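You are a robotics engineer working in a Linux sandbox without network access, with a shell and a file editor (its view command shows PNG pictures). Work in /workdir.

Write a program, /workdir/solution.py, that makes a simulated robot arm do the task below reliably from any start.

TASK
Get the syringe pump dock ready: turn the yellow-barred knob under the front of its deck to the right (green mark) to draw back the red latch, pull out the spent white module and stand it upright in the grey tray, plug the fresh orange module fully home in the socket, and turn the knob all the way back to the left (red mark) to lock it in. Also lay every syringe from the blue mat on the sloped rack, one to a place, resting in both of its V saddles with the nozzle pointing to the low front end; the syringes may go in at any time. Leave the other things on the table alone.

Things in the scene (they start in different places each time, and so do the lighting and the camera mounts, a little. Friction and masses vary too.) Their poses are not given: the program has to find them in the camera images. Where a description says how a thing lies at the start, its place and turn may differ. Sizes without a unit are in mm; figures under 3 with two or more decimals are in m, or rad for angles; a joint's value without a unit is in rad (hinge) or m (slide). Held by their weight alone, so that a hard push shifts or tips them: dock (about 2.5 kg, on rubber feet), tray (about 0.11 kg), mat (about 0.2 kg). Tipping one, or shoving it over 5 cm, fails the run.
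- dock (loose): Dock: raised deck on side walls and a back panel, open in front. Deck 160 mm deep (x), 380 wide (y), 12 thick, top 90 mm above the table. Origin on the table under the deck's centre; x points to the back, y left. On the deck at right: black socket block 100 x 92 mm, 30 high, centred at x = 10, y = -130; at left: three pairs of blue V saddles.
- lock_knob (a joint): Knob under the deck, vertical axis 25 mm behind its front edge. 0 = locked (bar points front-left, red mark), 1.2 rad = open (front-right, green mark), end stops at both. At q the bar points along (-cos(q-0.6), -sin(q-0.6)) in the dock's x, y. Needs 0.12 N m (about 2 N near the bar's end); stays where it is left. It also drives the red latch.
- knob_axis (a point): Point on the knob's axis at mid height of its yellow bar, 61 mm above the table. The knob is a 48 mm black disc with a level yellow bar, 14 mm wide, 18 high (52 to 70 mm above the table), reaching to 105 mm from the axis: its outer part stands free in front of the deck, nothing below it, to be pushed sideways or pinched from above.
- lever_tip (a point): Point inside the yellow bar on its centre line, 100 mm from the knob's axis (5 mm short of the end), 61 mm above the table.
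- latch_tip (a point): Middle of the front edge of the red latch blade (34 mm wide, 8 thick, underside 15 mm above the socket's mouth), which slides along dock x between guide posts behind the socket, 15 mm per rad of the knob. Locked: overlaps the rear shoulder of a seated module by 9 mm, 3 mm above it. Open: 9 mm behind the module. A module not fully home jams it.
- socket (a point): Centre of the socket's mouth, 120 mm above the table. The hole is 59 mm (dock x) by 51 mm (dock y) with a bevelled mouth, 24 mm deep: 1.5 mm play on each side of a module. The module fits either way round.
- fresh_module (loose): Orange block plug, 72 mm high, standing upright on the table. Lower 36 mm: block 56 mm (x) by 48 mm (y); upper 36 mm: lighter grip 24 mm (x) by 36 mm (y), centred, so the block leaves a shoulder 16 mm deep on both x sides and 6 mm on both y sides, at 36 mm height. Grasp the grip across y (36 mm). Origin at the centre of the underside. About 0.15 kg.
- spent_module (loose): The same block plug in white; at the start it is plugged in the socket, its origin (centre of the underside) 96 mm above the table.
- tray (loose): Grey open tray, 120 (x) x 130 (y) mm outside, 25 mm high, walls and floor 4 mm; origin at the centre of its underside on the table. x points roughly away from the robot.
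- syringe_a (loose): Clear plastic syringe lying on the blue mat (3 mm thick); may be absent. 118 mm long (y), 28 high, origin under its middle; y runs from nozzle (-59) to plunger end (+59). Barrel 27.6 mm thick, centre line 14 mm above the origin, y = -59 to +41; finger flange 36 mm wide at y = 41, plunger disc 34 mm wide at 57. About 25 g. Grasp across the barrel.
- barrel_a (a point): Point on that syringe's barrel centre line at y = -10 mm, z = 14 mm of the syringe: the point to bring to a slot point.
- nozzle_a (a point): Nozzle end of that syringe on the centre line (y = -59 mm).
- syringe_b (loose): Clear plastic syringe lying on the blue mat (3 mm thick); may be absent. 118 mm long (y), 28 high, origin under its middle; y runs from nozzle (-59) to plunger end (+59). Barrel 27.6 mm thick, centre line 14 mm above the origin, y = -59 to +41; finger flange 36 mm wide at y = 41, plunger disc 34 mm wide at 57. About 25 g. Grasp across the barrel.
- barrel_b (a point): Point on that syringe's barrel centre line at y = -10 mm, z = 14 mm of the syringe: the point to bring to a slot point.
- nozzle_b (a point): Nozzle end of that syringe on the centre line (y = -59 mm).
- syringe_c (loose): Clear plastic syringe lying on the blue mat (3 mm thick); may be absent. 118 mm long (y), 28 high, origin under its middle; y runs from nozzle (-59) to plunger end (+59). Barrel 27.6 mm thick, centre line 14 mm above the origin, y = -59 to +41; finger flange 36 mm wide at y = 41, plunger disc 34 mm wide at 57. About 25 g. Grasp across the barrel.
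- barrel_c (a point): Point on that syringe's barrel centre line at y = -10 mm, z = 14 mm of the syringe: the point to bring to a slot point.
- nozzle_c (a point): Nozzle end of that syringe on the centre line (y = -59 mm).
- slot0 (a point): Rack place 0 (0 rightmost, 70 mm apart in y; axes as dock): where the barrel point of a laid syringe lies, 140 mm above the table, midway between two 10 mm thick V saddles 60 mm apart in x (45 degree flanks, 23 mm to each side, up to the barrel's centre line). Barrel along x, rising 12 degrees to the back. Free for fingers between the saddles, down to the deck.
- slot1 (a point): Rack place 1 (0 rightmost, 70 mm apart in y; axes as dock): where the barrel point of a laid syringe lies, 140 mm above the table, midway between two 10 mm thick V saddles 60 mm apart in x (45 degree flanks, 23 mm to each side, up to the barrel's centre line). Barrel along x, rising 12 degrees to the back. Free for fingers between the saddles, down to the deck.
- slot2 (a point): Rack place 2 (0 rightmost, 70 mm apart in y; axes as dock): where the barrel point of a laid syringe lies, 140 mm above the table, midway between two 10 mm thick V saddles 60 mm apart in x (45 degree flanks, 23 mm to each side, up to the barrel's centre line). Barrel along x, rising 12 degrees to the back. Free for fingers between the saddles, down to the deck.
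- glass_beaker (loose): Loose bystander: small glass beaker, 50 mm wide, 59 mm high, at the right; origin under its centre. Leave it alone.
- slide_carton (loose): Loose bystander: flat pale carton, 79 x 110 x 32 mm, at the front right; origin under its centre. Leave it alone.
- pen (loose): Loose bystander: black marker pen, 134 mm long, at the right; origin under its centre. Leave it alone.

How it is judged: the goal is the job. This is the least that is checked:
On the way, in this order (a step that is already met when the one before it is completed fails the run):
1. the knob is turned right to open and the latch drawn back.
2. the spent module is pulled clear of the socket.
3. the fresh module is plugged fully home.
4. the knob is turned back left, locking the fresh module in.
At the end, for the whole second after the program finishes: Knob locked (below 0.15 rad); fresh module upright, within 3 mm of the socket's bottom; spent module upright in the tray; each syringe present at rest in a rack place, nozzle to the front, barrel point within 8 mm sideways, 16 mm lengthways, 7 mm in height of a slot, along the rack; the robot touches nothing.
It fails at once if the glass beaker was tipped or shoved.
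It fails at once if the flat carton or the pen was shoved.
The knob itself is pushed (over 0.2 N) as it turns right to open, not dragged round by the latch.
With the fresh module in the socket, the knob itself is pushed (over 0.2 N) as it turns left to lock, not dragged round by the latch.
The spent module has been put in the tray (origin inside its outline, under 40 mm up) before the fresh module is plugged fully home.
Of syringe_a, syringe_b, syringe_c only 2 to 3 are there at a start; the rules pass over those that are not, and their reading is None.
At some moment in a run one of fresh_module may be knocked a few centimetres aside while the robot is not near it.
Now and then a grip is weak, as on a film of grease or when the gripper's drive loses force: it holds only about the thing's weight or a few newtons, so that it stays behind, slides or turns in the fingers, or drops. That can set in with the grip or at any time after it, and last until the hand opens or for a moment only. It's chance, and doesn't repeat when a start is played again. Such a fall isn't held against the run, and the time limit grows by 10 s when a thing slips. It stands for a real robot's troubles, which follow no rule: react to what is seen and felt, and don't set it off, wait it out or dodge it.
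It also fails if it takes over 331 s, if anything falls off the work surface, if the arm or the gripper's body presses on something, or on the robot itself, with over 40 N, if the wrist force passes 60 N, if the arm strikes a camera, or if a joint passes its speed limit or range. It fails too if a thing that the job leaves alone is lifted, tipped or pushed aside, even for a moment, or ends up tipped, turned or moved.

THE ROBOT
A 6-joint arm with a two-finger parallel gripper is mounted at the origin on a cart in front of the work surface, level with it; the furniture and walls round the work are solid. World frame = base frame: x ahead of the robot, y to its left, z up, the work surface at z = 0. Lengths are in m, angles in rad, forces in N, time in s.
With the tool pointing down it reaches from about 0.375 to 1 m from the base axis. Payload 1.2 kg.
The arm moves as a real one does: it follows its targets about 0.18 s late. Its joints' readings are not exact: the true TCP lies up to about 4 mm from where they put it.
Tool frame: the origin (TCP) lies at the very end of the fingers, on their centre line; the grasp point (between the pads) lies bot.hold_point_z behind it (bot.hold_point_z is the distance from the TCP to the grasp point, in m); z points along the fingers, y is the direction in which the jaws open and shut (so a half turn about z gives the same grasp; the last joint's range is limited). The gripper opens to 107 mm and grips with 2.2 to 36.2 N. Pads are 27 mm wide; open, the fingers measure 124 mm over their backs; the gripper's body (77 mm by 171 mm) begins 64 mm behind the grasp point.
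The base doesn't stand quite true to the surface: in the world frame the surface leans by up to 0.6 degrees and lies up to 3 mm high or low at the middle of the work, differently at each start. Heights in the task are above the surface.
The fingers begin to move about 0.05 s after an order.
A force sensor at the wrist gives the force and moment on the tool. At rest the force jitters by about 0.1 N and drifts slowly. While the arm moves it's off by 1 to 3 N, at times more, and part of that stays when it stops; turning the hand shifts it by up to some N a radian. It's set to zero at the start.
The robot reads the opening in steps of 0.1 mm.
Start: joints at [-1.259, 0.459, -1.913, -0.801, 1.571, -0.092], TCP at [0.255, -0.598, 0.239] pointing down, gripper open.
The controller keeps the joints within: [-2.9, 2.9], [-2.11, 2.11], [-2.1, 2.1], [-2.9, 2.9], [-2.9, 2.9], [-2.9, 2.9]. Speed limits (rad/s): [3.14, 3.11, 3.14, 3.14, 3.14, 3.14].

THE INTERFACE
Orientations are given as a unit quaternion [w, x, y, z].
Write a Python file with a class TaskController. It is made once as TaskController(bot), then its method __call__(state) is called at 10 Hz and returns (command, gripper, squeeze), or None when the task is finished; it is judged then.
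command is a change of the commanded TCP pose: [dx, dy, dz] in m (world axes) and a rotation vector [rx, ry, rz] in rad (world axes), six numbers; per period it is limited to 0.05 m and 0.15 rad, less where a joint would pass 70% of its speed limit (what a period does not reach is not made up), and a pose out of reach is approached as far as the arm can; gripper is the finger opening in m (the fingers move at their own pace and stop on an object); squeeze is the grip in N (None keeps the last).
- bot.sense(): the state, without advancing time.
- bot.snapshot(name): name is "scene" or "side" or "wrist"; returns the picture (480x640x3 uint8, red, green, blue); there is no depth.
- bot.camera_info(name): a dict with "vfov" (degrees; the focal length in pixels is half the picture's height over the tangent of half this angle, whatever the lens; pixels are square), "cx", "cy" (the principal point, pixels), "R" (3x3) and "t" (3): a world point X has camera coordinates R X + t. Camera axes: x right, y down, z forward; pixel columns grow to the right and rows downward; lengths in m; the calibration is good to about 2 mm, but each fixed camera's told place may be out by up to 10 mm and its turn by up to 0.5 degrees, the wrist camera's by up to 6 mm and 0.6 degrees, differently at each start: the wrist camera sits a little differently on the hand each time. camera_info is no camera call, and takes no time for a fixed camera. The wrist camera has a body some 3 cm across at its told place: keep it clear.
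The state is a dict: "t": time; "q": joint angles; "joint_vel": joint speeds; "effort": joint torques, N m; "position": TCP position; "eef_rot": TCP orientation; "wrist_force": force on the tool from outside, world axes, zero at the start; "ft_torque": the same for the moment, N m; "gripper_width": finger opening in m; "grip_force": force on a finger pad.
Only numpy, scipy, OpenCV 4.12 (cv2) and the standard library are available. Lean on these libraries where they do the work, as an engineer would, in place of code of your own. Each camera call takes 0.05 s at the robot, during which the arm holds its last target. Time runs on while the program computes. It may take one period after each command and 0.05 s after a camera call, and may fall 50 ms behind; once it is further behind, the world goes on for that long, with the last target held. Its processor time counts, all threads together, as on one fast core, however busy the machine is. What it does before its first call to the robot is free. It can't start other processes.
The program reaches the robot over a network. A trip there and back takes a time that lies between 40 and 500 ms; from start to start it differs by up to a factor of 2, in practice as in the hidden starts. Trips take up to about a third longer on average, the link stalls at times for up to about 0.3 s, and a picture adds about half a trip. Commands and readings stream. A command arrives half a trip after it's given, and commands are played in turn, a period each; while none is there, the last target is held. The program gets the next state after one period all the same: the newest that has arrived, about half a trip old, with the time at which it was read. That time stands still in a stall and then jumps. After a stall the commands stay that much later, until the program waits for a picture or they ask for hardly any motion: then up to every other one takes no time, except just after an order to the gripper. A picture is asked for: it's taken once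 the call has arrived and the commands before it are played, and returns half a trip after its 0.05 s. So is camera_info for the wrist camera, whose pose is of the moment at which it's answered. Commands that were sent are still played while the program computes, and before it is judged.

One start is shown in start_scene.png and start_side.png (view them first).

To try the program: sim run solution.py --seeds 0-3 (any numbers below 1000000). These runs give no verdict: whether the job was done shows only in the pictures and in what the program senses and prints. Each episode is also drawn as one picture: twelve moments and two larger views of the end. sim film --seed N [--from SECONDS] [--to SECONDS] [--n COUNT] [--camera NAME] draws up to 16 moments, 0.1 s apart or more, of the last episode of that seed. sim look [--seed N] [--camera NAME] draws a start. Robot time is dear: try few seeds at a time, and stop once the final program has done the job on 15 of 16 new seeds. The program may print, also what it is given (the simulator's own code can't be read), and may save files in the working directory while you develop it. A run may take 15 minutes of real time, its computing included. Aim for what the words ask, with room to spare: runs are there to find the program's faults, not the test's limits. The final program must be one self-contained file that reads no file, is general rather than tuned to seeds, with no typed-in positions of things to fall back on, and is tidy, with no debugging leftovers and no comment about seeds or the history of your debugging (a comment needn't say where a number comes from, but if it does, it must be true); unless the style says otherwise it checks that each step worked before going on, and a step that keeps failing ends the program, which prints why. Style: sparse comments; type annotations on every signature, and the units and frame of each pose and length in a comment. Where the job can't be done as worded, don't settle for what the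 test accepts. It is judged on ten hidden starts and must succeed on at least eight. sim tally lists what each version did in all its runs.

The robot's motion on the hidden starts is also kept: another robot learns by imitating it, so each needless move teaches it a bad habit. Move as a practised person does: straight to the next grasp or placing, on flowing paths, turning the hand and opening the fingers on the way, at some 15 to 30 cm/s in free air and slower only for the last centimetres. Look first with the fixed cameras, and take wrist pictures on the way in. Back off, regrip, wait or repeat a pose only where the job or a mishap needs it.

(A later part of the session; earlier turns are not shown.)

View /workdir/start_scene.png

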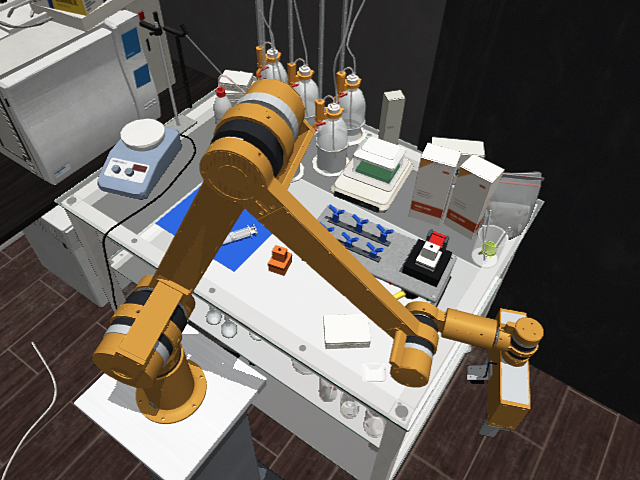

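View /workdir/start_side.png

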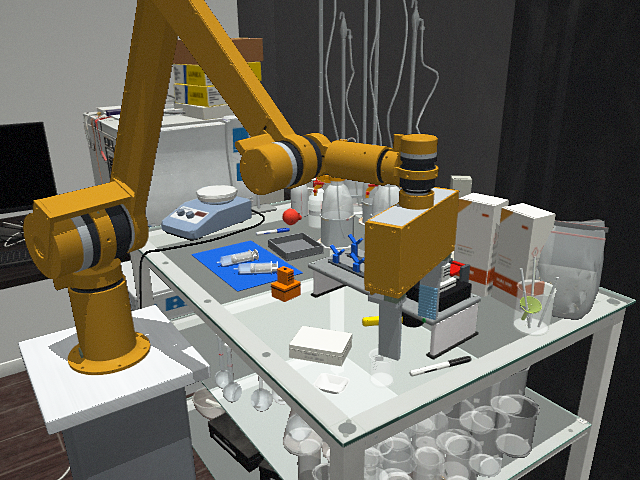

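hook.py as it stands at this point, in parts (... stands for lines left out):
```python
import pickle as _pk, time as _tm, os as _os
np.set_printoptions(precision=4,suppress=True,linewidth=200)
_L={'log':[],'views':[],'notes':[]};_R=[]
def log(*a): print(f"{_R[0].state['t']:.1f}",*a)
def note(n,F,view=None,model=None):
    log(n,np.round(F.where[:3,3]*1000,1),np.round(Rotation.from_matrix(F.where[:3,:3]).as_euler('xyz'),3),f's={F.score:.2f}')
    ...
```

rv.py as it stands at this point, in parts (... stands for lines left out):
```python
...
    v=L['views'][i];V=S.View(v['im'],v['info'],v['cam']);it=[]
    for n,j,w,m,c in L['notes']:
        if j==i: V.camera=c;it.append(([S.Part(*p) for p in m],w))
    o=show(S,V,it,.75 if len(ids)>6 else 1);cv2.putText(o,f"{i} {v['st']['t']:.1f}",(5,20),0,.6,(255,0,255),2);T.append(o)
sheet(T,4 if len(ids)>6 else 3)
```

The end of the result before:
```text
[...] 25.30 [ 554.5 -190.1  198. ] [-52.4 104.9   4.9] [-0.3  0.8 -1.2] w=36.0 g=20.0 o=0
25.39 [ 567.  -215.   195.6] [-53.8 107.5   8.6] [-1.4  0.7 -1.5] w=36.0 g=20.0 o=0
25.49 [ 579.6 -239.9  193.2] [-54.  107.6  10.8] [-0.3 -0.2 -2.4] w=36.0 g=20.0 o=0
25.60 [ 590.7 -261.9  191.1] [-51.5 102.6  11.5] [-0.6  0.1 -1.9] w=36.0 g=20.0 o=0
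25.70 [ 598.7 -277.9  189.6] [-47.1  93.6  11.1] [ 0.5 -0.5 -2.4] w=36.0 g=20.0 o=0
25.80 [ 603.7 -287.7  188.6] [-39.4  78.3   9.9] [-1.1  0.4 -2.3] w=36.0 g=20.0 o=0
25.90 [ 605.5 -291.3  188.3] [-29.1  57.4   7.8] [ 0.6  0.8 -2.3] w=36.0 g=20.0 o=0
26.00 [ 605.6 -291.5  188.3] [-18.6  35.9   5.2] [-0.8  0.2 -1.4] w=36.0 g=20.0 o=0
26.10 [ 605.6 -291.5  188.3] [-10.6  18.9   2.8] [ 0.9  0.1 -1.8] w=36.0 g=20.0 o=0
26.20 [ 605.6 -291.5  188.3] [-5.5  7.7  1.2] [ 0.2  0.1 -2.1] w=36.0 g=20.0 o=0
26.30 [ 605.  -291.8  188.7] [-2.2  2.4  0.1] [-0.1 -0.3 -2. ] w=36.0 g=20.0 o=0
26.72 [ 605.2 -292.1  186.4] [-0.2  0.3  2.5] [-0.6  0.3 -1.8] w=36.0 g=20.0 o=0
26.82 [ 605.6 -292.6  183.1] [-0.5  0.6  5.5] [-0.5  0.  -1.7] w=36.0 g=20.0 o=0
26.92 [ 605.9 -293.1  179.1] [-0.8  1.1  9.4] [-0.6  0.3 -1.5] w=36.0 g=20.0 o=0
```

```bash
cd /workdir; python3 - <<'E'
s=open('p1.py').read()
s=s.replace("box((0, 16, -113.19), (65.8, 80, 10)","box((0, 16, -103.71), (50.78, 80, 10)").replace("box((0, side * (half + 1.26), -23.63), (24.7, 2.83, 45.83)","box((0, side * (half + 1.25), -23.48), (24.7, 2.83, 45.83)").replace("(10.4, -76)","(10.3, -76)")
a=s.index("def rack_model");b=s.index("def module_model")
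s=s[:a]+'''def rack_model() -> Model:
    model, lean = [], rot(1, -RACK_SLOPE)
    for y in (0, 70, 140):
        for x, z in ((-29.2, 134.1), (29.9, 145.9)):
            model.append(box((x - 2.1, y, (z + 73.4) / 2), (10, 15.6, z - 114), "blue", 1.2))
            model += [box((x, y, z) + lean @ (0, side * 11.9, -12), (9.9, 26, 6), "blue", 1.2, lean @ rot(0, side * np.pi / 4))
                      for side in (-1, 1)]
    return model


'''+s[b:]
a=s.index("RACK_SLOPE = np");b=s.index("# ---------------------------------------------------------------- vision")
s=s[:a]+'''def solid(low: Vector, high: Vector) -> Solid:
    return Solid(frame(np.add(low, high) / 2000), np.subtract(high, low) / 2000)


def lattice(low: Vector, high: Vector, counts: Sequence[int]) -> Array:
    """Points (m) that fill a box given in mm."""
    return np.stack(np.meshgrid(*map(np.linspace, low, high, counts)), -1).reshape(-1, 3) / 1000


def hand_points(pose: Pose, opening: float) -> Array:
    """World points on the fingers, the gripper's body, the camera and the wrist."""
    tool, half = hand_frame(pose), opening * 500
    fingers = [lattice((-13.5, side * half, -70), (13.5, side * (half + 8.5), 0), (4, 2, 8)) for side in (-1, 1)]
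    body = lattice((-38.5, -85.5, -160), (38.5, 85.5, -75), (5, 11, 2))
    camera = lattice((58, 0, -175), (92, 33, -140), (2, 2, 2))
    flange = tool[:3, 3] - TOOL * tool[:3, 2]
    azimuth = bearing(flange) - np.arcsin(LATERAL / np.hypot(*flange[:2]))
    across = np.array([-np.sin(azimuth), np.cos(azimuth), 0])
    link = np.cross(tool[:3, 2], across)
    link *= WRIST_LINK / np.linalg.norm(link)
    wrist = [flange + link * along + across * aside - (0, 0, 0.045) for along in (0.5, 0.8, 1.2) for aside in (-0.1, -0.05, 0, 0.04)]
    return np.vstack([apply(tool, np.vstack([*fingers, body, camera])), wrist])


RACK_SLOPE = np.radians(12)
KNOB_OPEN = 1.2
KNOB_AXIS = np.array([-0.055, -0.120, 0.061])  # m, dock frame
SEAT = frame((0.010, -0.130, 0.096))  # a seated module in the dock frame
BARREL = np.array([0, -0.010, 0.014])  # m, syringe frame
SLOTS = [frame((0, y, 0.140), rot(1, -RACK_SLOPE) @ rot(2, -np.pi / 2)) @ frame(-BARREL)
         for y in (0, 0.07, 0.14)]  # racked syringes in the dock frame
DECK = solid((-80, -190, 78), (80, 190, 90))
DOCK_SOLIDS = [DECK, solid((-80, -192, 0), (80, -172, 78)), solid((-80, 172, 0), (80, 192, 78)),
               solid((-40, -176, 90), (60, -84, 120)), solid((47, -158, 90), (104, -102, 153)),
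               *[solid((x - 6, y - 24, 90), (x + 7, y + 24, top)) for y in (0, 70, 140) for x, top in ((-30, 135), (30, 147))]]
TRAY_SOLIDS = [solid((x0, y0, 0), (x1, y1, 25)) for x0, y0, x1, y1 in
               ((-60, -65, -56, 65), (56, -65, 60, 65), (-60, -65, 60, -61), (-60, 61, 60, 65))]
BAR_SOLID = solid((-105, -7, -9), (0, 7, 9))  # about the knob's axis, as is BAR
BAR = [box((-70, 0, 0), (70, 14, 18), "yellow", 4.4)]
LATCH = [box((56, -130, 139), (53.5, 34, 8), "red", 1)]  # locked
DOCK = rack_model() + [box((10, -130, 105.25), (100, 92, 30.5), "dark", 0.3), box((0, 0, 84.3), (161.1, 381.2, 12), "any", 5.9)]
TRAY = [box((0, 0, 12.5), (120, 130, 25), "grey")]
SYRINGE_ON_MAT = syringe_model("clear")


'''+s[b:]
s=s.replace('''Model = list[Part]
''','''class Solid(NamedTuple):
    """A box to keep clear of: its centre's frame and half its size, m."""
    where: Frame
    half: Array

    def offsets(self, points: Array) -> Array:
        """How far points lie outside the box along each of its axes, m."""
        return np.abs((points - self.where[:3, 3]) @ self.where[:3, :3]) - self.half

    def moved(self, where: Frame) -> "Solid":
        return Solid(where @ self.where, self.half)


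Model = list[Part]
''')
s=s.replace("np.percentile(darkest, 25)","np.percentile(darkest, 5)")
s=s.replace('''    model = DOCK + knob_model(0)
    latch = model[-1].points.mean(0)''','''    model, latch = DOCK + LATCH, LATCH[0].points.mean(0)''')
a=s.index("def find_upright");b=s.index("def find_mat")
s=s[:a]+s[b:]
a=s.index("def blobs");b=s.index("def best(")
s=s[:a]+s[b:]
s=s.replace("def find_syringes(view: View, mat: Array, height: float)","def find_syringes(view: View, mat: Array, level: Callable[[Array], Array])").replace('"""Syringes on the mat, whose top is at a height in m."""','"""Syringes on the mat; level puts world places on its top."""')
s=s.replace("places = grid(np.r_[mat.mean(0), height], 0.2, 0.005)\n    places = places[[cv2.pointPolygonTest(mat, (x, y), True) > 0.012 for x, y, _ in places]]","places = grid(np.r_[mat.mean(0), 0], 0.2, 0.005)\n    places = level(places[within(mat, places) > 0.012])")
s=s.replace("flat(0.01), (reach, reach, 3, 2), 4) for turn in yaws(2))","flat(0.01, 0.0003), (reach, reach, 3, 2), 4)\n                         for turn in yaws(2))")
s=s.replace('''def find_syringes(''','''def within(corners: Array, places: Array) -> Array:
    """How far (m) world places lie inside a level rectangle."""
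    sides = corners[[1, 3]] - corners[0]
    lengths = np.linalg.norm(sides, axis=1)
    return (lengths / 2 - np.abs((places[..., :2] - corners.mean(0)) @ sides.T / lengths)).min(-1)


def find_syringes(''')
s+='''

def locate(views: Sequence[View], model: Model, guess: Frame, radius: float, turns: Iterable[float], doubt: Vector) -> Fit:
    """Find a thing within a radius (m) of a guess, turned about the vertical by one of some angles."""
    reach = int(np.clip(0.005 * views[0].project(guess[:3, 3])[1][0], 3, 12))
    turned = [rot(2, angle) @ guess[:3, :3] for angle in turns]
    guesses = peaks(*scan(views[:1], model, grid(guess[:3, 3], radius, 0.004), turned, 0.003), 2, 0.006)
    return best(fit(views, model, start, doubt, (reach, reach * 2 // 3, 3, 3), 4) for start in guesses)


def bar_frame(dock: Frame, angle: float) -> Frame:
    return dock @ frame(KNOB_AXIS, rot(2, angle - 0.6))


def knob_angle(view: View, dock: Frame) -> float:
    """The knob's angle as seen, NaN if its bar is not."""
    bars = [bar_frame(dock, angle) for angle in np.linspace(0, KNOB_OPEN, 21)]
    guess = scan([view], BAR, bars[0][None, :3, 3], [bar[:3, :3] for bar in bars], 0.002)[1][0]
    found = fit([view], BAR, guess, [0.0005] * 5 + [0.1], (10, 5, 3))
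    return bearing(dock[:3, :3].T @ found.where[:3, 0]) + 0.6 if found.score > 0.15 else np.nan
'''
open('p1.py','w').write(s)
E
cat > p2.py <<'E'


# ---------------------------------------------------------------- motion

Motion = Generator[Array, None, Any]

FAST, BRISK, SLOW, GENTLE, CREEP = 0.28, 0.15, 0.06, 0.025, 0.008  # m/s
TURN_RATE = 1.25  # rad/s
PERIOD = 0.1  # s
BLEND = np.array([1, 2, 2, 2, 1]) / 8
CRASH_FORCE = 15.0  # N


class Fault(Exception):
    """A step went wrong."""


class Leg(NamedTuple):
    """A straight stretch of a path: its end, its speed (m/s), the finger opening (m) ordered as it
    begins, and the force (N) against the path's last direction that ends the path."""
    pose: Pose
    speed: float = FAST
    opening: float | None = None
    feel: float | None = None


class Robot:
    """Keeps the commanded pose, and turns paths into one command a period."""

    def __init__(self, bot: Any) -> None:
        self.bot = bot
        self.state = bot.sense()
        self.target = self.tool()
        self.opening, self.squeeze = self.state["gripper_width"], 25.0
        self.idle_force = np.zeros(3)  # N, as read at the last stop in free air
        self.grasp_width = 0.0  # m, 0 while the hand is empty
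        self.trail: deque[Array] = deque(maxlen=3)  # the last TCP places with the thing still in hand
        self.lenses = {name: bot.camera_info(name) for name in ("scene", "side", "wrist")}
        told = {name: np.linalg.inv(frame(info["t"], info["R"])) for name, info in self.lenses.items()}
        self.mounts = {**told, "wrist": np.linalg.inv(self.target) @ told["wrist"]}  # wrist: in the tool frame

    def tool(self) -> Frame:
        return frame(self.state["position"], Rotation.from_quat(self.state["eef_rot"], scalar_first=True).as_matrix())

    @property
    def pose(self) -> Pose:
        return hand_pose(self.target)

    def command(self, target: Frame) -> Array:
        turn = Rotation.from_matrix(target[:3, :3] @ self.target[:3, :3].T).as_rotvec()
        shift, self.target = target[:3, 3] - self.target[:3, 3], target
        return np.r_[shift, turn]

    def wait(self, periods: int) -> Motion:
        for _ in range(periods):
            yield np.zeros(6)

    def fold_wrist(self, goal: Pose) -> Motion:
        """Swing to a pose in joint space, through the straight wrist: the arm starts with its wrist
        turned outwards, and that way it cannot reach the near half of the table."""
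        start, end = self.state["q"], inverse(goal)
        speeds = np.convolve(np.ones(33), BLEND)
        for share in np.cumsum(speeds) / speeds.sum():
            yield self.command(forward(start + share * (end - start)))
        yield from self.wait(1)

    def follow(self, *legs: Leg) -> Motion:
        """Run through the legs with blended corners. Returns whether a feeling leg met its force."""
        poses = np.array([self.pose] + [leg.pose for leg in legs])
        steps = np.diff(poses, axis=0)
        times = np.r_[0, np.cumsum(np.maximum(np.linalg.norm(steps[:, :3], axis=1) / [leg.speed for leg in legs],
                                              np.linalg.norm(steps[:, 3:], axis=1) / TURN_RATE) + 1e-6)]
        clock = np.arange(2 - len(BLEND), np.ceil(times[-1] / PERIOD) + len(BLEND)) * PERIOD
        path = np.array([np.convolve(np.interp(clock, times, column), BLEND, "valid") for column in poses.T]).T
        if not reachable(*path[::2], path[-1]):
            raise Fault(f"the way to {np.round(poses[-1], 3)} is out of reach")
        if legs[-1].feel:
            path = np.vstack([path, [path[-1]] * 3])
        against = -steps[-1, :3] / (np.linalg.norm(steps[-1, :3]) + 1e-9)
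        limit = max(CRASH_FORCE, np.linalg.norm(self.state["wrist_force"] - self.idle_force) + 5)
        for index, pose in enumerate(path):
            leg = legs[int(np.clip(np.searchsorted(times, (index - 1) * PERIOD) - 1, 0, len(legs) - 1))]
            if leg.opening is not None:
                self.opening = leg.opening
            yield self.command(hand_frame(pose))
            force = self.state["wrist_force"] - self.idle_force
            if leg.feel and force @ against > leg.feel:
                yield from self.ease_off()
                return True
            if np.linalg.norm(force) > limit:
                yield from self.ease_off()
                raise Fault(f"the hand met {np.linalg.norm(force):.0f} N")
            if trouble := self.grip_trouble(just_lifted=steps[0, 2] > 0 and span(pose, poses[0]) < 0.005):
                yield from self.brake(path[index:])
                raise Fault(trouble)
        return False

    def grip_trouble(self, just_lifted: bool = False) -> str:
        """A slack grip is only worth a stop while the thing can be put straight back."""
        if not self.grasp_width:
            return ""
        if self.state["gripper_width"] < 0.6 * self.grasp_width:
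            self.grasp_width = 0.0
            return "it slipped out of the fingers"
        if self.state["gripper_width"] > self.grasp_width - 0.002:
            self.trail.append(self.state["position"])
        return "the grip went slack" if just_lifted and self.state["grip_force"] < 0.4 * self.squeeze else ""

    def brake(self, path: Array) -> Motion:
        for along in (0.6, 0.85):
            yield self.command(hand_frame(np.array([np.interp(along, np.arange(len(path)), column) for column in path.T])))

    def ease_off(self) -> Motion:
        """Bring the target back to where the hand is."""
        here, target = hand_pose(self.tool()), self.pose
        count = int(max(np.linalg.norm((here - target)[:3]) / 0.045, np.linalg.norm((here - target)[3:]) / 0.13)) + 1
        for pose in np.linspace(target, here, count + 1)[1:]:
            yield self.command(hand_frame(pose))

    def close(self, squeeze: float, meanwhile: Callable[[], None] | None = None) -> Motion:
        """Shut the fingers with a force in N; returns their opening in m."""
        yield from self.wait(1)
        self.opening, self.squeeze = 0.0, squeeze
        yield from self.wait(1)
        if meanwhile:
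            meanwhile()
        for _ in range(15):
            before = self.state
            yield from self.wait(1)
            still = abs(self.state["gripper_width"] - before["gripper_width"]) < 0.0004 and self.state["t"] > before["t"]
            if still and (self.state["grip_force"] > 1 or self.state["gripper_width"] < 0.002):
                break
        return self.state["gripper_width"]

    def release(self, opening: float) -> Motion:
        self.opening, self.grasp_width = opening, 0.0
        for _ in range(15):
            yield from self.wait(1)
            if self.state["gripper_width"] > opening - 0.006:
                return

    def view(self, name: str) -> View:
        image = self.bot.snapshot(name)
        self.state = self.bot.sense()
        if name != "wrist":
            return View(image, self.lenses[name], self.mounts[name])
        view = View(image, self.lenses[name], self.tool() @ self.mounts[name])
        view.hide(placed(self.tool(), gripper_model(self.state["gripper_width"])))
        view.hidden[405:] = True
        return view

    def look(self) -> Motion:
        """Let the arm come to rest in free air, and take a wrist picture."""
        yield from self.wait(2)
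        for _ in range(4):
            view = self.view("wrist")
            if np.abs(self.state["joint_vel"]).max() < 0.015:
                break
        self.target, self.idle_force = self.tool(), self.state["wrist_force"]
        return view


# ---------------------------------------------------------------- things, grips and places

class Grip(NamedTuple):
    """The tool in the thing's frame, the width between the pads (m), how unwelcome the grip is, and
    a turn of the hand (rad) that the thing gives way to as the fingers close."""
    tool: Frame
    width: float
    cost: float
    skew: float = 0.0


def module_grips(best_tilt: float) -> list[Grip]:
    return [Grip(frame(turn=rot(2, quarter * np.pi / 2))
                 @ frame((0.008 * np.sin(tilt), 0, 0.0415 + 0.013 * abs(np.sin(tilt))), rot(1, -tilt) @ DOWN),
                 0.024 if quarter % 2 else 0.036, 1.5 * (quarter % 2) + 3 * abs(tilt - best_tilt))
            for quarter in range(4) for tilt in (0, 0.25, 0.45, -0.25, -0.45, 0.8, -0.8, 1.0, -1.0, 1.2, -1.2, 1.57, -1.57)]


def syringe_grips() -> list[Grip]:
    return [Grip(frame((0, y, BARREL[2]), rot(1, lean) @ rot(2, way * np.pi / 2) @ rot(1, -tilt) @ DOWN) @ frame((0, 0, 0.008)),
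                 0.0274, 100 * abs(y + 0.007) + 6 * abs(lean) + 6 * abs(tilt) + 8 * abs(skew), skew)
            for y in (-0.007, -0.014, 0.008, 0.022, -0.028) for way in (1, -1)
            for lean, tilt, skew in [(0, 0, s) for s in (0, 0.1, -0.1, 0.2, -0.2, 0.29, -0.29)]
            + [(0.3, 0, 0), (-0.3, 0, 0), (0, 0.4, 0), (0, -0.4, 0)]]


@dataclass(eq=False)
class Thing:
    """Something to be moved, and where it is believed to be."""
    name: str
    model: Model
    bulk: Solid  # in its own frame
    rests: list[Array]  # the ways it can lie on a level surface
    grips: list[Grip]
    squeeze: float  # N
    lookout: float  # m above its grasp for the wrist picture
    where: Frame
    lost: bool = False  # then `where` only says where to search
    sightings: list[View] = field(default_factory=list)  # wrist views since it last moved

    @property
    def is_syringe(self) -> bool:
        return self.name == "syringe"

    def points(self, where: Frame) -> Array:
        return apply(where @ self.bulk.where, lattice(-self.bulk.half * 1000, self.bulk.half * 1000, (3, 5, 2)))


def module(name: str, paint: str, best_tilt: float, where: Frame) -> Thing:
    return Thing(name, module_model(paint), solid((-28, -24, 0), (28, 24, 72)),
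                 [np.eye(3), rot(1, np.pi / 2), rot(0, np.pi / 2)], module_grips(best_tilt), 22, 0.075, where)


def syringe(where: Frame) -> Thing:
    return Thing("syringe", syringe_model("any"), solid((-15, -59, 0), (15, 59, 28)), [np.eye(3)], syringe_grips(), 12, 0.1, where)


class Site(NamedTuple):
    """Where a thing is to be put."""
    base: str  # "dock", "tray" or "world"
    frames: list[Frame]  # the thing's possible frames on the base
    lookout: float  # m above it for the wrist picture
    entry: float  # m above it at which the thing may first touch
    touch: float  # N that show it has arrived
    outward: float = -1.0  # least outward share of the fingers' direction


SOCKET_SITE = Site("dock", [SEAT @ frame(turn=turn) for turn in yaws(2)], 0.05, 0.028, 4.5)
# Fingers slanted outwards keep the folded wrist away from what stands behind the tray.
TRAY_SITE = Site("tray", [frame((0, 0, 0.004), turn) for turn in yaws(24)], 0.075, 0.008, 3.0, 0.41)
RACK_SITES = [Site("dock", [slot], 0.045, 0.006, 1.2) for slot in SLOTS]


class Plan(NamedTuple):
    grip: Grip
    pick: Pose
    opening: float  # m
    site: Site
    goal: Frame  # on the site's base


def clearance(points: Array, solids: Iterable[Solid]) -> float:
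    """Least distance of world points from the solids, m."""
    return min(float(np.linalg.norm(np.maximum(item.offsets(points), 0), axis=1).min()) for item in solids)


def upper_hull(heights: Array) -> list[int]:
    """Indices of the corners of a string pulled taut over evenly spaced heights."""
    corners = [0]
    while corners[-1] < len(heights) - 1:
        slopes = (heights[corners[-1] + 1:] - heights[corners[-1]]) / np.arange(1, len(heights) - corners[-1])
        corners.append(corners[-1] + len(slopes) - int(np.argmax(slopes[::-1])))
    return corners


class Table:
    """What is known to be on the table, and the ways past it."""

    def __init__(self) -> None:
        self.bases = {"world": np.eye(4)}
        self.knob = 0.0
        self.mat = np.zeros((4, 2))  # world corners
        self.things: list[Thing] = []
        self.heights: list[Array] = []  # world points measured on the surface

    @property
    def dock(self) -> Frame:
        return self.bases["dock"]

    def level(self, places: Array, above: float = 0) -> Array:
        """World places moved to a height (m) above the table's surface."""
        known = np.array(self.heights)
        middle = known.mean(0)
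        slope = np.linalg.lstsq(np.vstack([(known - middle)[:, :2], 0.12 * np.eye(2)]), np.r_[known[:, 2] - middle[2], 0, 0])[0]
        return np.concatenate([places[..., :2], ((places[..., :2] - middle[:2]) @ slope + middle[2] + above)[..., None]], -1)

    def floor(self, places: Array) -> Array:
        """World places moved onto whatever level surface lies there."""
        on_deck = (DECK.moved(self.dock).offsets(places)[..., :2] < 0).all(-1)
        in_tray = (np.abs(apply(np.linalg.inv(self.bases["tray"]), places)[..., :2]) < 0.06).all(-1)
        return self.level(places, np.select([on_deck, in_tray, within(self.mat, places) > 0], [0.09, 0.004, 0.003]))

    def solids(self, without: Thing | None = None) -> list[Solid]:
        return ([item.moved(self.dock) for item in DOCK_SOLIDS] + [BAR_SOLID.moved(bar_frame(self.dock, self.knob))]
                + [item.moved(self.bases["tray"]) for item in TRAY_SOLIDS]
                + [thing.bulk.moved(thing.where) for thing in self.things if thing is not without and not thing.lost])

    def fits_hand(self, pose: Pose, opening: float, lookout: float, thing: Thing) -> bool:
        """Whether the open hand can come straight down to a pose from its lookout (m) above."""
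        if not reachable(pose, raised(pose, lookout)):
            return False
        points = hand_points(pose, opening)
        if (points[:, 2] < self.level(points, 0.002)[:, 2]).any():
            return False
        return clearance(np.vstack([points + (0, 0, up) for up in (0, 0.025, 0.06)]), self.solids(thing)) > 0.003

    def plan(self, thing: Thing, site: Site, start: Pose) -> Plan | None:
        """The clear and reachable grip and goal that turn the hand least."""
        options = []
        picks = hand_pose(np.array([thing.where @ grip.tool @ frame(turn=rot(2, grip.skew)) for grip in thing.grips]))
        for goal in site.frames:
            tools = np.array([self.bases[site.base] @ goal @ grip.tool for grip in thing.grips])
            outward = (tools[:, :2, 2] * tools[:, :2, 3]).sum(1) / np.linalg.norm(tools[:, :2, 3], axis=1)
            for grip, pick_pose, put, out in zip(thing.grips, picks, hand_pose(tools), outward):
                if out > site.outward and max(np.abs(np.r_[pick_pose[4:], put[4:]])) < 1.3:
                    cost = grip.cost + 0.5 * (abs(pick_pose[3] - start[3]) + abs(put[3] - pick_pose[3]) + abs(put[3]))
                    options.append((cost, grip, pick_pose, put, goal))
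        blocked = set()
        for _, grip, pick_pose, put, goal in sorted(options, key=lambda option: option[0]):
            for spare in (0.018, 0.010):
                opening = grip.width + spare + 0.025 * abs(grip.skew)
                if (id(grip), spare) in blocked or not self.fits_hand(pick_pose, opening, thing.lookout, thing):
                    blocked.add((id(grip), spare))
                elif self.fits_hand(put, grip.width + 0.014, site.lookout + 0.03, thing):
                    return Plan(grip, pick_pose, opening, site, goal)
        return None

    def parking(self, thing: Thing) -> Site:
        """The freest spot near the mat, to put a thing down on and take it up in a better grip."""
        places = self.floor(grid(np.r_[self.mat.mean(0), 0], 0.25, 0.02))
        places = places[in_work_area(places) & (places[:, 0] > self.mat[:, 0].min() + 0.07) & (places[:, 0] < self.mat[:, 0].max() - 0.04)
                        & (np.abs(within(self.mat, places)) > 0.045) & (places[:, 1] < self.mat[:, 1].max())]
        spot = max(places, key=lambda place: clearance(place + [(0, 0, 0.02), (0, 0, 0.08)], self.solids(thing)))
        turns = [rest @ rot(2, spin) for rest in thing.rests for spin in (0, np.pi)]
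        frames = [frame(spot + (0, 0, (np.abs(turn) @ thing.bulk.half)[2]), rot(2, bearing(spot) + yaw) @ turn)
                  @ np.linalg.inv(thing.bulk.where) for turn in turns for yaw in np.arange(8) * np.pi / 4]
        return Site("world", [where for where in frames if where[:2, 2] @ spot[:2] < 0.01], 0.06, 0.008, 2.0)

    def route(self, start: Pose, end: Pose, opening: float, load: Thing | None = None, held: Frame | None = None) -> list[Leg]:
        """Straight up out of reach of things, then a straight line in plan, arched over what is in the way."""
        solids = self.solids(load)
        tops = [apply(item.where, CORNERS * item.half)[:, 2].max() for item in solids]
        poses = np.linspace(start, end, int(max(span(start, end) / 0.015, np.abs(end - start)[3:].max() / 0.15)) + 2)
        heights = np.zeros(len(poses))
        for index, pose in enumerate(poses):
            points = hand_points(pose, opening)
            if load:
                points = np.vstack([points, load.points(hand_frame(pose) @ held)])
            ground = np.full(len(points), 0.06 if min(span(pose, start), span(pose, end)) > 0.04 else 0.0)
            for item, top in zip(solids, tops):
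                below = (item.offsets(np.c_[points[:, :2], np.full(len(points), item.where[2, 3])]) < 0.012).all(1)
                ground[below] = np.maximum(ground[below], top)
            heights[index] = pose[2] + (ground - points[:, 2]).max() + (0.027 if load else 0.02)
        heights[[0, -1]] = np.maximum(heights[[0, -1]], (start[2], end[2]))
        poses[:, 2] = heights
        legs = [Leg(poses[index]) for index in upper_hull(heights)]
        rise = heights[0] - start[2]
        legs[:1] = [Leg(raised(start, min(rise, 0.02)), SLOW if load else BRISK), Leg(poses[0], 0.2)]
        if load and rise > 0.06:
            legs.insert(2, Leg(poses[0] + (legs[2].pose - poses[0]) * min(1, 0.015 / (span(legs[2].pose, start) + 1e-6)), 0.1))
        return legs + [Leg(end, BRISK)]


# ---------------------------------------------------------------- the job

ATTEMPTS = 5
BAR_PUSH = 0.080  # m from the knob's axis
BAR_STRADDLE = 0.030  # m between the fingers round the 14 mm bar
DOCK_DOUBT = (0.002, 0.002, 0.002, 0.003, 0.003, 0.01)


class TaskController:
    def __init__(self, bot: Any) -> None:
        self.robot, self.table = Robot(bot), Table()
        self.spent = module("spent module", "any", 0.45, np.eye(4))
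        self.fresh = module("fresh module", "orange", 0.25, np.eye(4))
        self.script = self.run()

    def __call__(self, state: dict[str, Any]) -> tuple[Array, float, float] | None:
        self.robot.state = state
        try:
            return next(self.script), self.robot.opening, self.robot.squeeze
        except StopIteration:
            return None
        except Fault as fault:
            print(f"Stopped: {fault}")
            return None

    def run(self) -> Motion:
        yield from self.survey()
        yield from self.turn_knob(KNOB_OPEN)
        yield from self.deliver(self.spent, TRAY_SITE)
        self.survey_loose_things()
        yield from self.plug_in()
        yield from self.turn_knob(0)
        for _ in range(ATTEMPTS):
            while waiting := [thing for thing in self.table.things if thing.is_syringe and not self.is_home(thing)]:
                yield from self.deliver(min(waiting, key=lambda thing: span(thing.where[:3, 3], self.robot.pose)), self.free_slot())
            if not self.is_home(self.spent):
                yield from self.deliver(self.spent, TRAY_SITE)
            if (yield from self.inspect()):
                print("Done: the dock is ready")
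                return
        raise Fault("things do not stay where they are put")

    # -- looking

    def survey(self) -> Motion:
        """Find the dock, swing over to its knob, and correct all three cameras."""
        robot, table = self.robot, self.table
        scene = robot.view("scene")
        wrist = View(robot.bot.snapshot("wrist"), robot.lenses["wrist"], robot.target @ robot.mounts["wrist"])
        mount, dock = calibrate_wrist(wrist, robot.target, robot.opening), find_dock(scene)
        if mount.score < 0.4 or dock.score < 0.3:
            raise Fault("the cameras do not show the dock and the fingers")
        robot.mounts["wrist"] = robot.mounts["wrist"] @ mount.where
        table.bases["dock"], robot.opening = dock.where, BAR_STRADDLE
        yield from robot.fold_wrist(self.knob_lookout())
        view = yield from robot.look()
        if robot.state["q"][4] > 0:
            raise Fault("the wrist did not fold")
        side = robot.view("side")
        dock = locate([view], DOCK, table.dock, 0.03, [0], (0.02, 0.02, 0.004, 0.004, 0.004, 0.05))
        if dock.score < 0.4:
            raise Fault("the wrist camera does not show the dock")
        table.bases["dock"] = dock.where
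        self.read_knob(view)
        table.heights.append(apply(table.dock, SEAT[:3, 3] * (1, 1, 0)))
        self.spent.where = table.dock @ SEAT
        table.things.append(self.spent)
        for name, fixed in (("scene", scene), ("side", side)):
            recalibrate(fixed, placed(table.dock, DOCK + LATCH), [np.eye(4)], (8, 5, 3, 2))
            robot.mounts[name] = fixed.camera
        tray = find_tray([side], table.dock)
        if tray.score < 0.4:
            raise Fault("the tray is not to be seen")
        table.bases["tray"], table.mat = tray.where, find_mat(side)

    def survey_loose_things(self) -> None:
        """With the arm over the tray, the scene camera sees the fresh module and the mat."""
        table = self.table
        for name in ("scene", "side"):
            view = self.robot.view(name)
            places = table.level(grid((0, 0, 0), 0.8, 0.005))
            places = places[in_work_area(places)]
            for height in (0.015, 0.06):
                places = places[pick(view.map("orange"), view.project(places + (0, 0, height))[0]) > 0.5]
            guesses = peaks(*scan([view], self.fresh.model, places, yaws(12, 0, np.pi), 0.003), 1, 0) if len(places) else []
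            found = best(fit([view], self.fresh.model, guess @ frame(turn=turn), flat(0.01), (3, 3, 2), 3)
                         for guess in guesses for turn in yaws(2, 0, np.pi))
            self.note_syringes(view)
            if found.score > 0.6:
                self.fresh.where = found.where
                table.things.append(self.fresh)
                return
        raise Fault("the fresh module is not to be seen")

    def note_syringes(self, view: View) -> list[Thing]:
        """Update the syringes that a view shows on the mat, and return them."""
        table, seen = self.table, []
        for found in find_syringes(view, table.mat, lambda places: table.level(places, 0.003)):
            known = [thing for thing in table.things if thing.is_syringe and thing not in seen
                     and gap_between(found.where, thing.where) < 0.022 and thing.where[2, 3] < 0.05]
            if not known:
                known = [syringe(found.where)]
                table.things += known
            known[0].where, known[0].lost = found.where, False
            seen.append(known[0])
        return seen

    def update_dock(self, view: View) -> None:
        found = fit([view], DOCK, self.table.dock, DOCK_DOUBT)
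        if found.score < 0.5:
            found = best([found, locate([view], DOCK, self.table.dock, 0.02, (-0.05, 0, 0.05), np.multiply(DOCK_DOUBT, 2))])
        if found.score > 0.35:
            self.table.bases["dock"] = found.where

    def read_knob(self, view: View) -> None:
        self.table.knob = knob_angle(view, self.table.dock)
        if np.isnan(self.table.knob):
            raise Fault("the knob's bar is not to be seen")

    def is_home(self, thing: Thing) -> bool:
        table = self.table
        if thing.lost:
            return False
        if thing is self.spent:
            local = np.linalg.inv(table.bases["tray"]) @ thing.where
            return bool((np.abs(local[:3, 3]) < (0.04, 0.045, 0.012)).all() and local[2, 2] > 0.995)
        if thing is self.fresh:
            local = np.linalg.inv(table.dock @ SEAT) @ thing.where
            return bool((np.abs(local[:3, 3]) < (0.005, 0.005, 0.0025)).all() and local[2, 2] > 0.997)
        locals_ = [np.linalg.inv(table.dock @ slot) @ thing.where for slot in SLOTS]
        return any((np.abs(apply(local, BARREL) - BARREL) < (0.005, 0.012, 0.006)).all() and local[1, 1] > 0.99 for local in locals_)

    def free_slot(self) -> Site:
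        racked = [thing.where[:3, 3] for thing in self.table.things if thing.is_syringe and self.is_home(thing)]
        for site in RACK_SITES:
            if all(span(place, apply(self.table.dock, site.frames[0][:3, 3])) > 0.035 for place in racked):
                return site
        raise Fault("the rack is full")

    def inspect(self) -> Motion:
        """Rise clear and look the work over; whatever is amiss is noted for another round."""
        robot, table = self.robot, self.table
        racked = [thing for thing in table.things if thing.is_syringe]
        middle = apply(table.dock, (0.012, 0.035 * max(len(racked) - 1, 0), 0.235))
        yield from self.travel(np.r_[middle, bearing(table.dock[:3, 0]), 0.2, 0], 0.1)
        view = yield from robot.look()
        self.update_dock(view)
        for thing in racked:
            found = locate([view], thing.model, thing.where, 0.014, [0], (0.01, 0.003, 0.001, 0.01, 0.01, 0.02))
            thing.lost = found.score < 0.35
            thing.where = thing.where if thing.lost else found.where
        fixed = [robot.view("side"), robot.view("scene")]
        self.note_syringes(fixed[0])
        self.spent.lost = max(fit([view], self.spent.model, self.spent.where, flat(0.003, turn=0.05), (3, 2), 3).score
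                              for view in fixed) < 0.45
        return all(self.is_home(thing) for thing in table.things if thing is not self.fresh)

    def sight(self, thing: Thing) -> Motion:
        """Place a thing exactly, from just above it."""
        table = self.table
        view = yield from self.robot.look()
        if thing.is_syringe and within(table.mat, thing.where[:3, 3]) > 0 and thing in self.note_syringes(view):
            return
        if thing is self.spent and span(thing.where[:3, 3], apply(table.dock, SEAT[:3, 3])) < 0.005:
            self.update_dock(view)
            found = fit([view], module_model("light", 28.5), table.dock @ SEAT, (0.001, 0.001, 0.001, 0.003, 0.003, 0.02))
        elif thing.sightings:
            found = fit([view, *thing.sightings], thing.model, thing.where, (0.005, 0.005, 0.008, 0.1, 0.1, 0.1), (10, 6, 4, 3), 4)
        else:
            found = locate([view], thing.model, thing.where, 0.04, np.arange(12) * np.pi / 12, flat(0.01))
        if found.score < 0.5:
            thing.lost = True
            raise Fault("it is not where it was")
        thing.where = self.settled(thing, found.where)
        if thing is self.fresh and not thing.sightings and abs(found.where[2, 3]) < 0.008 and within(table.mat, found.where[:3, 3]) < -0.04:
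            table.heights.append(found.where[:3, 3])

    def settled(self, thing: Thing, where: Frame) -> Frame:
        """A syringe's frame with its x axis level, and resting on the surface if it nearly does."""
        if not thing.is_syringe:
            return where
        centre, (x, y, z) = apply(where, (0, 0, BARREL[2])), where[:3, 1]
        pitch, resting = np.arcsin(z), self.table.floor(centre) + (0, 0, BARREL[2])
        if abs(pitch) < 0.1 and abs(centre[2] - resting[2]) < 0.007:
            centre, pitch = resting, 0.0
        return frame(centre, rot(2, np.arctan2(-x, y)) @ rot(0, pitch)) @ frame((0, 0, -BARREL[2]))

    def search(self, thing: Thing) -> Motion:
        """Look for a lost thing round where it fell."""
        raise Fault("lost")
        yield

    def in_hand(self, view: View, thing: Thing, held: Frame) -> Frame:
        """The thing in the tool frame; between the pads it can only slide, and turn about their axis."""
        tool = self.robot.target
        pivot = placed(held, thing.model)
        slides = grid((0, 0, 0), 0.028, 0.0035)[:, [0, 2, 1]]
        guesses = peaks(*scan([view], pivot, apply(tool, slides), [tool[:3, :3] @ rot(1, a) for a in np.arange(-10, 11) * 0.14], 0.002), 1, 0)
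        steady = fit([view], pivot, tool, (0.003, 0.003, 0.003, 0.003, 0.02, 0.003))
        slipped = best(fit([view], pivot, guess, (0.005, 0.005, 0.005, 0.01, 0.1, 0.01), (12, 8, 4, 3)) for guess in guesses)
        found = slipped if slipped.score > steady.score + 0.1 else steady
        if found.score < 0.35:
            raise Fault("its place in the fingers is unclear")
        change = np.linalg.inv(tool) @ found.where
        view.hide(placed(found.where, pivot))
        if thing.is_syringe and np.linalg.norm(change[:3, 3]) < 0.006 and abs(change[0, 2]) < 0.06:
            return held
        return frame(change[:3, 3] * (1, 0, 1), rot(1, np.arctan2(change[0, 2], change[0, 0]))) @ held

    # -- moving

    def travel(self, end: Pose, opening: float) -> Motion:
        """Take the empty hand to a pose, setting the fingers once they are clear."""
        legs = self.table.route(self.robot.pose, end, max(self.robot.opening, min(opening, 0.06)))
        yield from self.robot.follow(*legs[:2], *[leg._replace(opening=opening) for leg in legs[2:]])

    def bar_pose(self, angle: float, aside: float = 0) -> Pose:
        """The fingers astride the bar at a knob angle, shifted by aside (m) towards open."""
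        bar = bar_frame(self.table.dock, angle)
        return np.r_[apply(bar, (-BAR_PUSH, -aside, -0.005)), bearing(bar[:3, 0]), 0.25, 0]

    def knob_lookout(self) -> Pose:
        angle = self.table.knob
        return self.bar_pose(angle) + np.r_[self.table.dock[:3, 0] * 0.03 + (0, 0, 0.13), (0.6 - angle) / 2, 0.05, 0]

    def turn_knob(self, stop: float) -> Motion:
        """Come down astride the bar and push it to an end stop with one finger. The dock gives way
        to little more force than the knob does, so the push goes by place and the camera checks it."""
        robot, table = self.robot, self.table
        way = 1 if stop else -1
        lead = way * (BAR_STRADDLE - 0.014) / 2
        down = self.bar_pose(table.knob)
        legs = [Leg(raised(down, 0.035), 0.22), Leg(down, 0.08), Leg(self.bar_pose(table.knob, lead / 2), 0.03)]
        for extra in (0.001, 0.003, 0.005):
            arc = [Leg(self.bar_pose(angle, lead), 0.1) for angle in np.linspace(table.knob, stop - way * 0.05, 8)[1:]]
            yield from robot.follow(*legs, *arc, Leg(self.bar_pose(stop, lead + way * extra), GENTLE))
            yield from robot.wait(1)
            self.read_knob(robot.view("wrist"))
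            if way * (stop - table.knob) < 0.05:
                yield from robot.follow(Leg(self.bar_pose(stop, lead / 2), SLOW))
                return
            legs = []
        raise Fault(f"the knob sticks at {table.knob:.2f} rad")

    def plug_in(self) -> Motion:
        """Seat the fresh module, and check it on the way to the knob."""
        table = self.table
        for _ in range(ATTEMPTS):
            yield from self.deliver(self.fresh, SOCKET_SITE)
            yield from self.travel(self.knob_lookout(), BAR_STRADDLE)
            view = yield from self.robot.look()
            self.update_dock(view)
            self.read_knob(view)
            found = fit([view], module_model("orange", 28.5), table.dock @ SEAT, (0.0005, 0.0005, 0.01, 0.02, 0.02, 0.01), (12, 8, 4, 3))
            self.fresh.where, self.fresh.lost = found.where, found.score < 0.4
            if self.is_home(self.fresh):
                return
            print("The fresh module is not home: trying again")
        raise Fault("the fresh module does not go home")

    def deliver(self, thing: Thing, site: Site) -> Motion:
        """Take a thing from wherever it is to a site."""
        for _ in range(ATTEMPTS):
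            plan = None
            try:
                if thing.lost:
                    yield from self.search(thing)
                    if self.is_home(thing):
                        return
                plan = self.choose(thing, site)
                yield from self.travel(raised(plan.pick, thing.lookout), plan.opening)
                yield from self.sight(thing)
                plan = self.choose(thing, site)
                yield from self.grasp(thing, plan)
                yield from self.put(thing, plan)
                if plan.site is site and not thing.lost:
                    return
            except Fault as fault:
                print(f"Trouble with the {thing.name}: {fault}")
                yield from self.let_go(thing, plan)
        raise Fault(f"the {thing.name} could not be put in its place")

    def choose(self, thing: Thing, site: Site) -> Plan:
        start = self.robot.pose
        plan = self.table.plan(thing, site, start) or self.table.plan(thing, self.table.parking(thing), start)
        if plan is None:
            thing.lost = True
            raise Fault("there is no room to grasp it")
        return plan

    def grasp(self, thing: Thing, plan: Plan) -> Motion:
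        robot = self.robot
        robot.trail.clear()
        clear = max(0.03, thing.points(thing.where)[:, 2].max() + 0.012 - plan.pick[2])
        if np.abs(plan.pick - robot.pose)[3:].max() > 0.3 or span(plan.pick, robot.pose) > 0.03:
            legs = self.table.route(robot.pose, raised(plan.pick, clear + 0.02), plan.opening)
        else:
            legs = []
        robot.opening = plan.opening
        if (yield from robot.follow(*legs, Leg(raised(plan.pick, clear), BRISK), Leg(raised(plan.pick, 0.008), SLOW, feel=5),
                                    Leg(plan.pick, 0.04, feel=5))):
            raise Fault("the fingers landed on something")
        width = yield from robot.close(thing.squeeze)
        if abs(width - plan.grip.width) > 0.003:
            raise Fault(f"the fingers closed to {width * 1000:.0f} mm")
        robot.grasp_width = width
        thing.sightings = []

    def put(self, thing: Thing, plan: Plan) -> Motion:
        """Carry the thing to its site, see how it and the site lie, and lower it until it is felt to arrive."""
        robot, table, site = self.robot, self.table, plan.site
        held = np.linalg.inv(plan.grip.tool)

        def arrival() -> Pose:
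            return hand_pose(table.bases[site.base] @ plan.goal @ np.linalg.inv(held))
        yield from robot.follow(*table.route(robot.pose, raised(arrival(), site.lookout), plan.grip.width, thing, held))
        for _ in range(3):
            view = yield from robot.look()
            if trouble := robot.grip_trouble():
                raise Fault(trouble)
            held = self.in_hand(view, thing, held)
            if site.base == "dock":
                self.update_dock(view)
            elif site.base == "tray":
                tray = locate([view], TRAY, table.bases["tray"], 0.04, (-0.1, 0, 0.1), flat(0.02, 0.0015))
                table.bases["tray"] = tray.where if tray.score > 0.5 else table.bases["tray"]
            down, opening = arrival(), plan.grip.width + 0.014
            if not table.fits_hand(down, opening, 0.02, thing):
                raise Fault("it has turned too far in the fingers")
            firm = max(site.touch, 4.0)
            touched = yield from robot.follow(Leg(raised(down, site.entry + 0.012), 0.1), Leg(raised(down, site.entry), SLOW, feel=firm),
                                              Leg(raised(down, 0.003), GENTLE, feel=firm), Leg(raised(down, -0.005), CREEP, feel=site.touch))
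            short = robot.pose[2] - down[2]
            if not touched or short < 0.0045:
                thing.where = robot.target @ held
                if touched and site.base == "tray":
                    table.heights.append(thing.where[:3, 3] - (0, 0, 0.004))
                thing.lost = not touched and site.base == "tray"
                yield from robot.release(opening)
                return
            print(f"The {thing.name} stopped {short * 1000:.0f} mm short: looking again")
            yield from robot.follow(Leg(raised(down, site.lookout), SLOW))
        raise Fault("it does not go down into its place")

    def let_go(self, thing: Thing, plan: Plan | None) -> Motion:
        """After a fault: put the thing back if it is still in hand, or else work out where it went."""
        robot = self.robot
        if robot.grasp_width:
            try:
                near = span(robot.pose, plan.pick) < 0.01
                above = raised(plan.pick, 0.07)
                legs = [] if near else self.table.route(robot.pose, above, plan.grip.width, thing, np.linalg.inv(plan.grip.tool))
                yield from robot.follow(*legs, Leg(plan.pick, 0.04, feel=6))
                thing.lost = not near
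                robot.trail.clear()
            except Fault as fault:
                print(f"Trouble putting it back: {fault}")
        if robot.trail and span(robot.trail[-1], plan.pick) > 0.01:
            landing = robot.trail[-1] + (robot.trail[-1] - robot.trail[0]) * (1, 1, 0)
            thing.where, thing.lost = frame(landing), True
        robot.trail.clear()
        if robot.opening == 0:
            yield from robot.release(plan.opening)
E
python3 - <<'E'
s=open('/workdir/p1.py').read()
s=s.replace("from collections.abc","from collections import deque\nfrom collections.abc").replace("from typing","from dataclasses import dataclass, field\nfrom typing")
a=s.index("def hand_pose");b=s.index("def raised")
s=s[:a]+'''def hand_pose(tool: Frame) -> Pose:
    """Also takes a stack of frames. The heading is kept within half a turn of the base joint's angle."""
    turn, place = tool[..., :3, :3] @ DOWN, tool[..., :3, 3]
    flange = place - TOOL * tool[..., :3, 2]
    base = np.arctan2(flange[..., 1], flange[..., 0]) - np.arcsin(LATERAL / np.hypot(flange[..., 0], flange[..., 1]))
    heading = base + wrap(np.arctan2(turn[..., 1, 0], turn[..., 0, 0]) - base)
    angles = [heading, np.arcsin(np.clip(turn[..., 2, 0], -1, 1)), np.arctan2(turn[..., 2, 1], turn[..., 2, 2])]
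    return np.concatenate([place, np.stack(angles, -1)], -1)


'''+s[b:]
open('/workdir/p1.py','w').write(s)
E
cat > hook.py <<'E'

import pickle as _pk, time as _tm, os as _os, json as _js
np.set_printoptions(precision=4,suppress=True,linewidth=200)
_R=[];_F=[];_n=[0];_V=[]
def _dump(*x):
    if _F: _pk.dump(x,_F[0]);_F[0].flush()
def log(*a): print(f"{_R[0].state['t']:.1f}",*a)
def _d(w): return f"{np.round(w[:3,3]*1000,1)} {np.round(Rotation.from_matrix(w[:3,:3]).as_euler('xyz'),3)}"
_vi=View.__init__
def _vinit(self,image,info,camera=None):
    _vi(self,image,info,camera);self._id=_n[0];_n[0]+=1;_V[:]=[self];_dump('view',dict(im=image,info=info,cam=self.camera,st=_R[0].state))
View.__init__=_vinit
_fit=fit;_last=[]
def fit(views,model,*a,**k):
    r=_fit(views,model,*a,**k);_last.append(round(float(r.score),2));_dump('fit',views[0]._id,r.where,r.score,[tuple(p) for p in model],views[0].camera);return r
def _wrap(cls,name,show):
    import inspect
    f=getattr(cls,name)
    if inspect.isgeneratorfunction(f):
        def g(*a,**k):
            r=yield from f(*a,**k);log(name,show(r,*a),_last[-8:]);_last.clear();return r
    else:
        def g(*a,**k):
            r=f(*a,**k);log(name,show(r,*a),_last[-8:]);_last.clear();return r
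    setattr(cls,name,g)
_TC=TaskController
_wrap(_TC,'survey',lambda r,s:f"dock {_d(s.table.dock)} tray {_d(s.table.bases['tray'])}")
_wrap(_TC,'update_dock',lambda r,s,v:_d(s.table.dock))
_wrap(_TC,'read_knob',lambda r,s,v:round(s.table.knob,3))
_wrap(_TC,'sight',lambda r,s,t:t.name+_d(t.where))
_wrap(_TC,'search',lambda r,s,t:t.name+_d(t.where))
_wrap(_TC,'survey_loose_things',lambda r,s:[np.round(t.where[:2,3],3).tolist() for t in s.table.things])
_wrap(_TC,'in_hand',lambda r,s,v,t,h:_d(np.linalg.inv(h)@r))
_wrap(_TC,'grasp',lambda r,s,t,p:f"{p.pick} w={p.grip.width} skew={p.grip.skew} o={p.opening:.3f} {p.site.base}")
_wrap(_TC,'put',lambda r,s,t,p:_d(np.linalg.inv(s.table.bases[p.site.base]@p.goal)@t.where))
_wrap(_TC,'plug_in',lambda r,s:_d(np.linalg.inv(s.table.dock@SEAT)@s.fresh.where))
_wrap(_TC,'inspect',lambda r,s:(r,[(t.lost,np.round(apply(np.linalg.inv(s.table.dock)@t.where,BARREL)*1000).tolist()) for t in s.table.things if t.is_syringe]))
DROPS={}
class TaskController(_TC):
    def __init__(self,bot):
        _TC.__init__(self,bot);_R[:]=[self.robot]
        self.key=int(abs(self.robot.lenses['scene']['t'][0])*1e6)%10000
        n='d/q_%04d.pk'%self.key;print(n);_F[:]=[open(n,'wb')];self.weak=False;self.g=0;self.k=0;self.was=0
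    def __call__(self,st):
        try: r=_TC.__call__(self,st)
        except Exception:
            import traceback;print(traceback.format_exc());r=None
        rb=self.robot
        w=bool(rb.grasp_width) and st['grip_force']<.6*rb.squeeze
        if rb.grasp_width and not self.was: self.g+=1;self.k=0
        self.was=rb.grasp_width;self.k+=1
        if w!=self.weak: log('WEAK' if w else 'weak over',round(st['grip_force'],1),'tick',self.k)
        self.weak=w
        _dump('log',st,rb.target,rb.opening)
        if r is not None and DROPS: r=force_drop(self,r,st)
        return r
E
cat > load.py <<'E'
import pickle
def load(k):
    L=dict(log=[],views=[],fits=[]);f=open(f'd/q_{k}.pk','rb')
    while True:
        try: x=pickle.load(f)
        except Exception: return L
        if x[0]=='view': L['views'].append(x[1])
        else: L['log' if x[0]=='log' else 'fits'].append(x[1:])
E
cat > rv.py <<'E'
import sys,p1 as S
from dbg import *
from load import load
L=load(sys.argv[1]);T=[]
ids=[int(a) for a in sys.argv[2:]] or range(len(L['views']))
for i in ids:
    v=L['views'][i];V=S.View(v['im'],v['info'],v['cam']);it=[]
    for j,w,sc,m,c in sorted([f for f in L['fits'] if f[0]==i],key=lambda f:-f[2]):
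        m=[S.Part(*p) for p in m];ce=S.apply(w,np.vstack([p.points for p in m]).mean(0))
        if np.allclose(c,np.eye(4)) or any(len(m)==len(m2) and np.linalg.norm(ce-c2)<.04 for m2,_,c2 in it): continue
        V.camera=c;it.append((m,w,ce))
    o=show(S,V,[x[:2] for x in it[:4]],.75 if len(ids)>6 else 1);cv2.putText(o,f"{i} {v['st']['t']:.1f}",(5,20),0,.6,(255,0,255),2);T.append(o)
sheet(T,4 if len(ids)>6 else 3)
E
sed -i "s#^L=pickle.load.*#from load import load\nL=load(sys.argv[1])#" tr.py; python3 t5.py | cut -d']' -f2-; cat p1.py p2.py hook.py > dev.py; sim run dev.py --seeds 5
```

```text
 [-0.8 -0.4 -0.3  6.5  1.7 -3.6] 0.83 482
 [-1.1 -0.4 -0.9 10.3  2.1 -3.8] 0.82 472
 [ 0.3  0.1  0.7 -2.3 -0.9 -1.2] 0.82 464
 [-0.6 -0.4 -0.4  6.7  0.6 -7.8] 0.77 476
 [-0.2  0.5  0.   0.  -3.5  0.3] 0.76 422
 [-0.1  0.5  0.  -2.1 -3.2  0.6] 0.73 415
 [-1.  -0.  -0.4  8.3 -0.6 -3.7] 0.8 478
 [ 0.   1.1  0.8 -1.4 -5.8  2.9] 0.8 459
 [ 0.4  1.1  0.9 -3.4 -5.6  1.7] 0.82 470
 [ 0.5  0.6  0.6 -4.  -2.8  1.4] 0.82 459
 [ 0.4  0.9  0.8 -3.4 -4.7  0.9] 0.8 468
 [ 0.7  0.4  0.7 -5.7 -1.9  0.7] 0.79 466
 [ 0.7  0.6  0.9 -5.8 -3.   0.8] 0.81 472
 [ 0.4  0.2  0.6 -3.4 -0.8  0.2] 0.79 461
 [ 0.2  0.6  0.6 -1.4 -2.9  0.4] 0.79 463
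 [-0.5  0.1 -0.2  3.7 -0.   0.7] 0.82 476
 [ 0.2  0.6  0.6 -2.6 -3.5  0.8] 0.79 452
 [ 0.3  0.4  0.5 -3.1 -2.7  0.3] 0.79 506
 [-0.2  0.5  0.2  0.9 -3.  -0.1] 0.77 496
 [ 0.9  0.2  0.6 -5.7 -0.8 -0.7] 0.75 466
seed 5: ran (29.88 s, 0.59 s of it while the program computed)
  peaks (forces smoothed over 0.04 s; joint_speed as a share of its limit): {'wrist_N': 30.94, 'joint_speed': 0.48}
  printed:
    d/q_8045.pk
    5.3 read_knob 0.04 [0.26, 0.73, 0.52, 0.51, 0.25, 0.87, 0.86, 0.96]
    5.3 survey dock [ 562.2 -120.8   -3.3] [ 0.007  0.006 -0.129] tray [620.1 313.   -0.6] [-0.     0.001 -0.137] [0.54, 0.67, 0.84, 0.49, 0.42]
    8.6 read_knob 1.205 [0.91]
    11.2 update_dock [ 563.6 -123.7   -4. ] [ 0.004  0.004 -0.128] [0.75]
    11.2 sight spent module[ 557.4 -254.5   90.8] [ 0.003  0.005 -0.133] [0.99]
    13.6 grasp [ 0.5611 -0.2551  0.138  -0.1348  0.4446  0.0036] w=0.036 skew=0.0 o=0.054 tray []
    17.4 in_hand [-0.2  0.   0.9] [0.    0.006 0.   ] [0.71, 0.64]
    The spent module stopped 6 mm short: looking again
    21.1 in_hand [-0.  0.  0.] [0.    0.001 0.   ] [0.92, 0.99, 0.71, 0.66]
    The spent module stopped 11 mm short: looking again
    Trouble with the spent module: the hand met 34 N
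    Trouble with the spent module: lost
    Trouble with the spent module: lost
    Trouble with the spent module: lost
    Trouble with the spent module: lost
    Stopped: the spent module could not be put in its place
seed 5 drawn, picture: /workdir/pics/film_34_5.png
1 run
```

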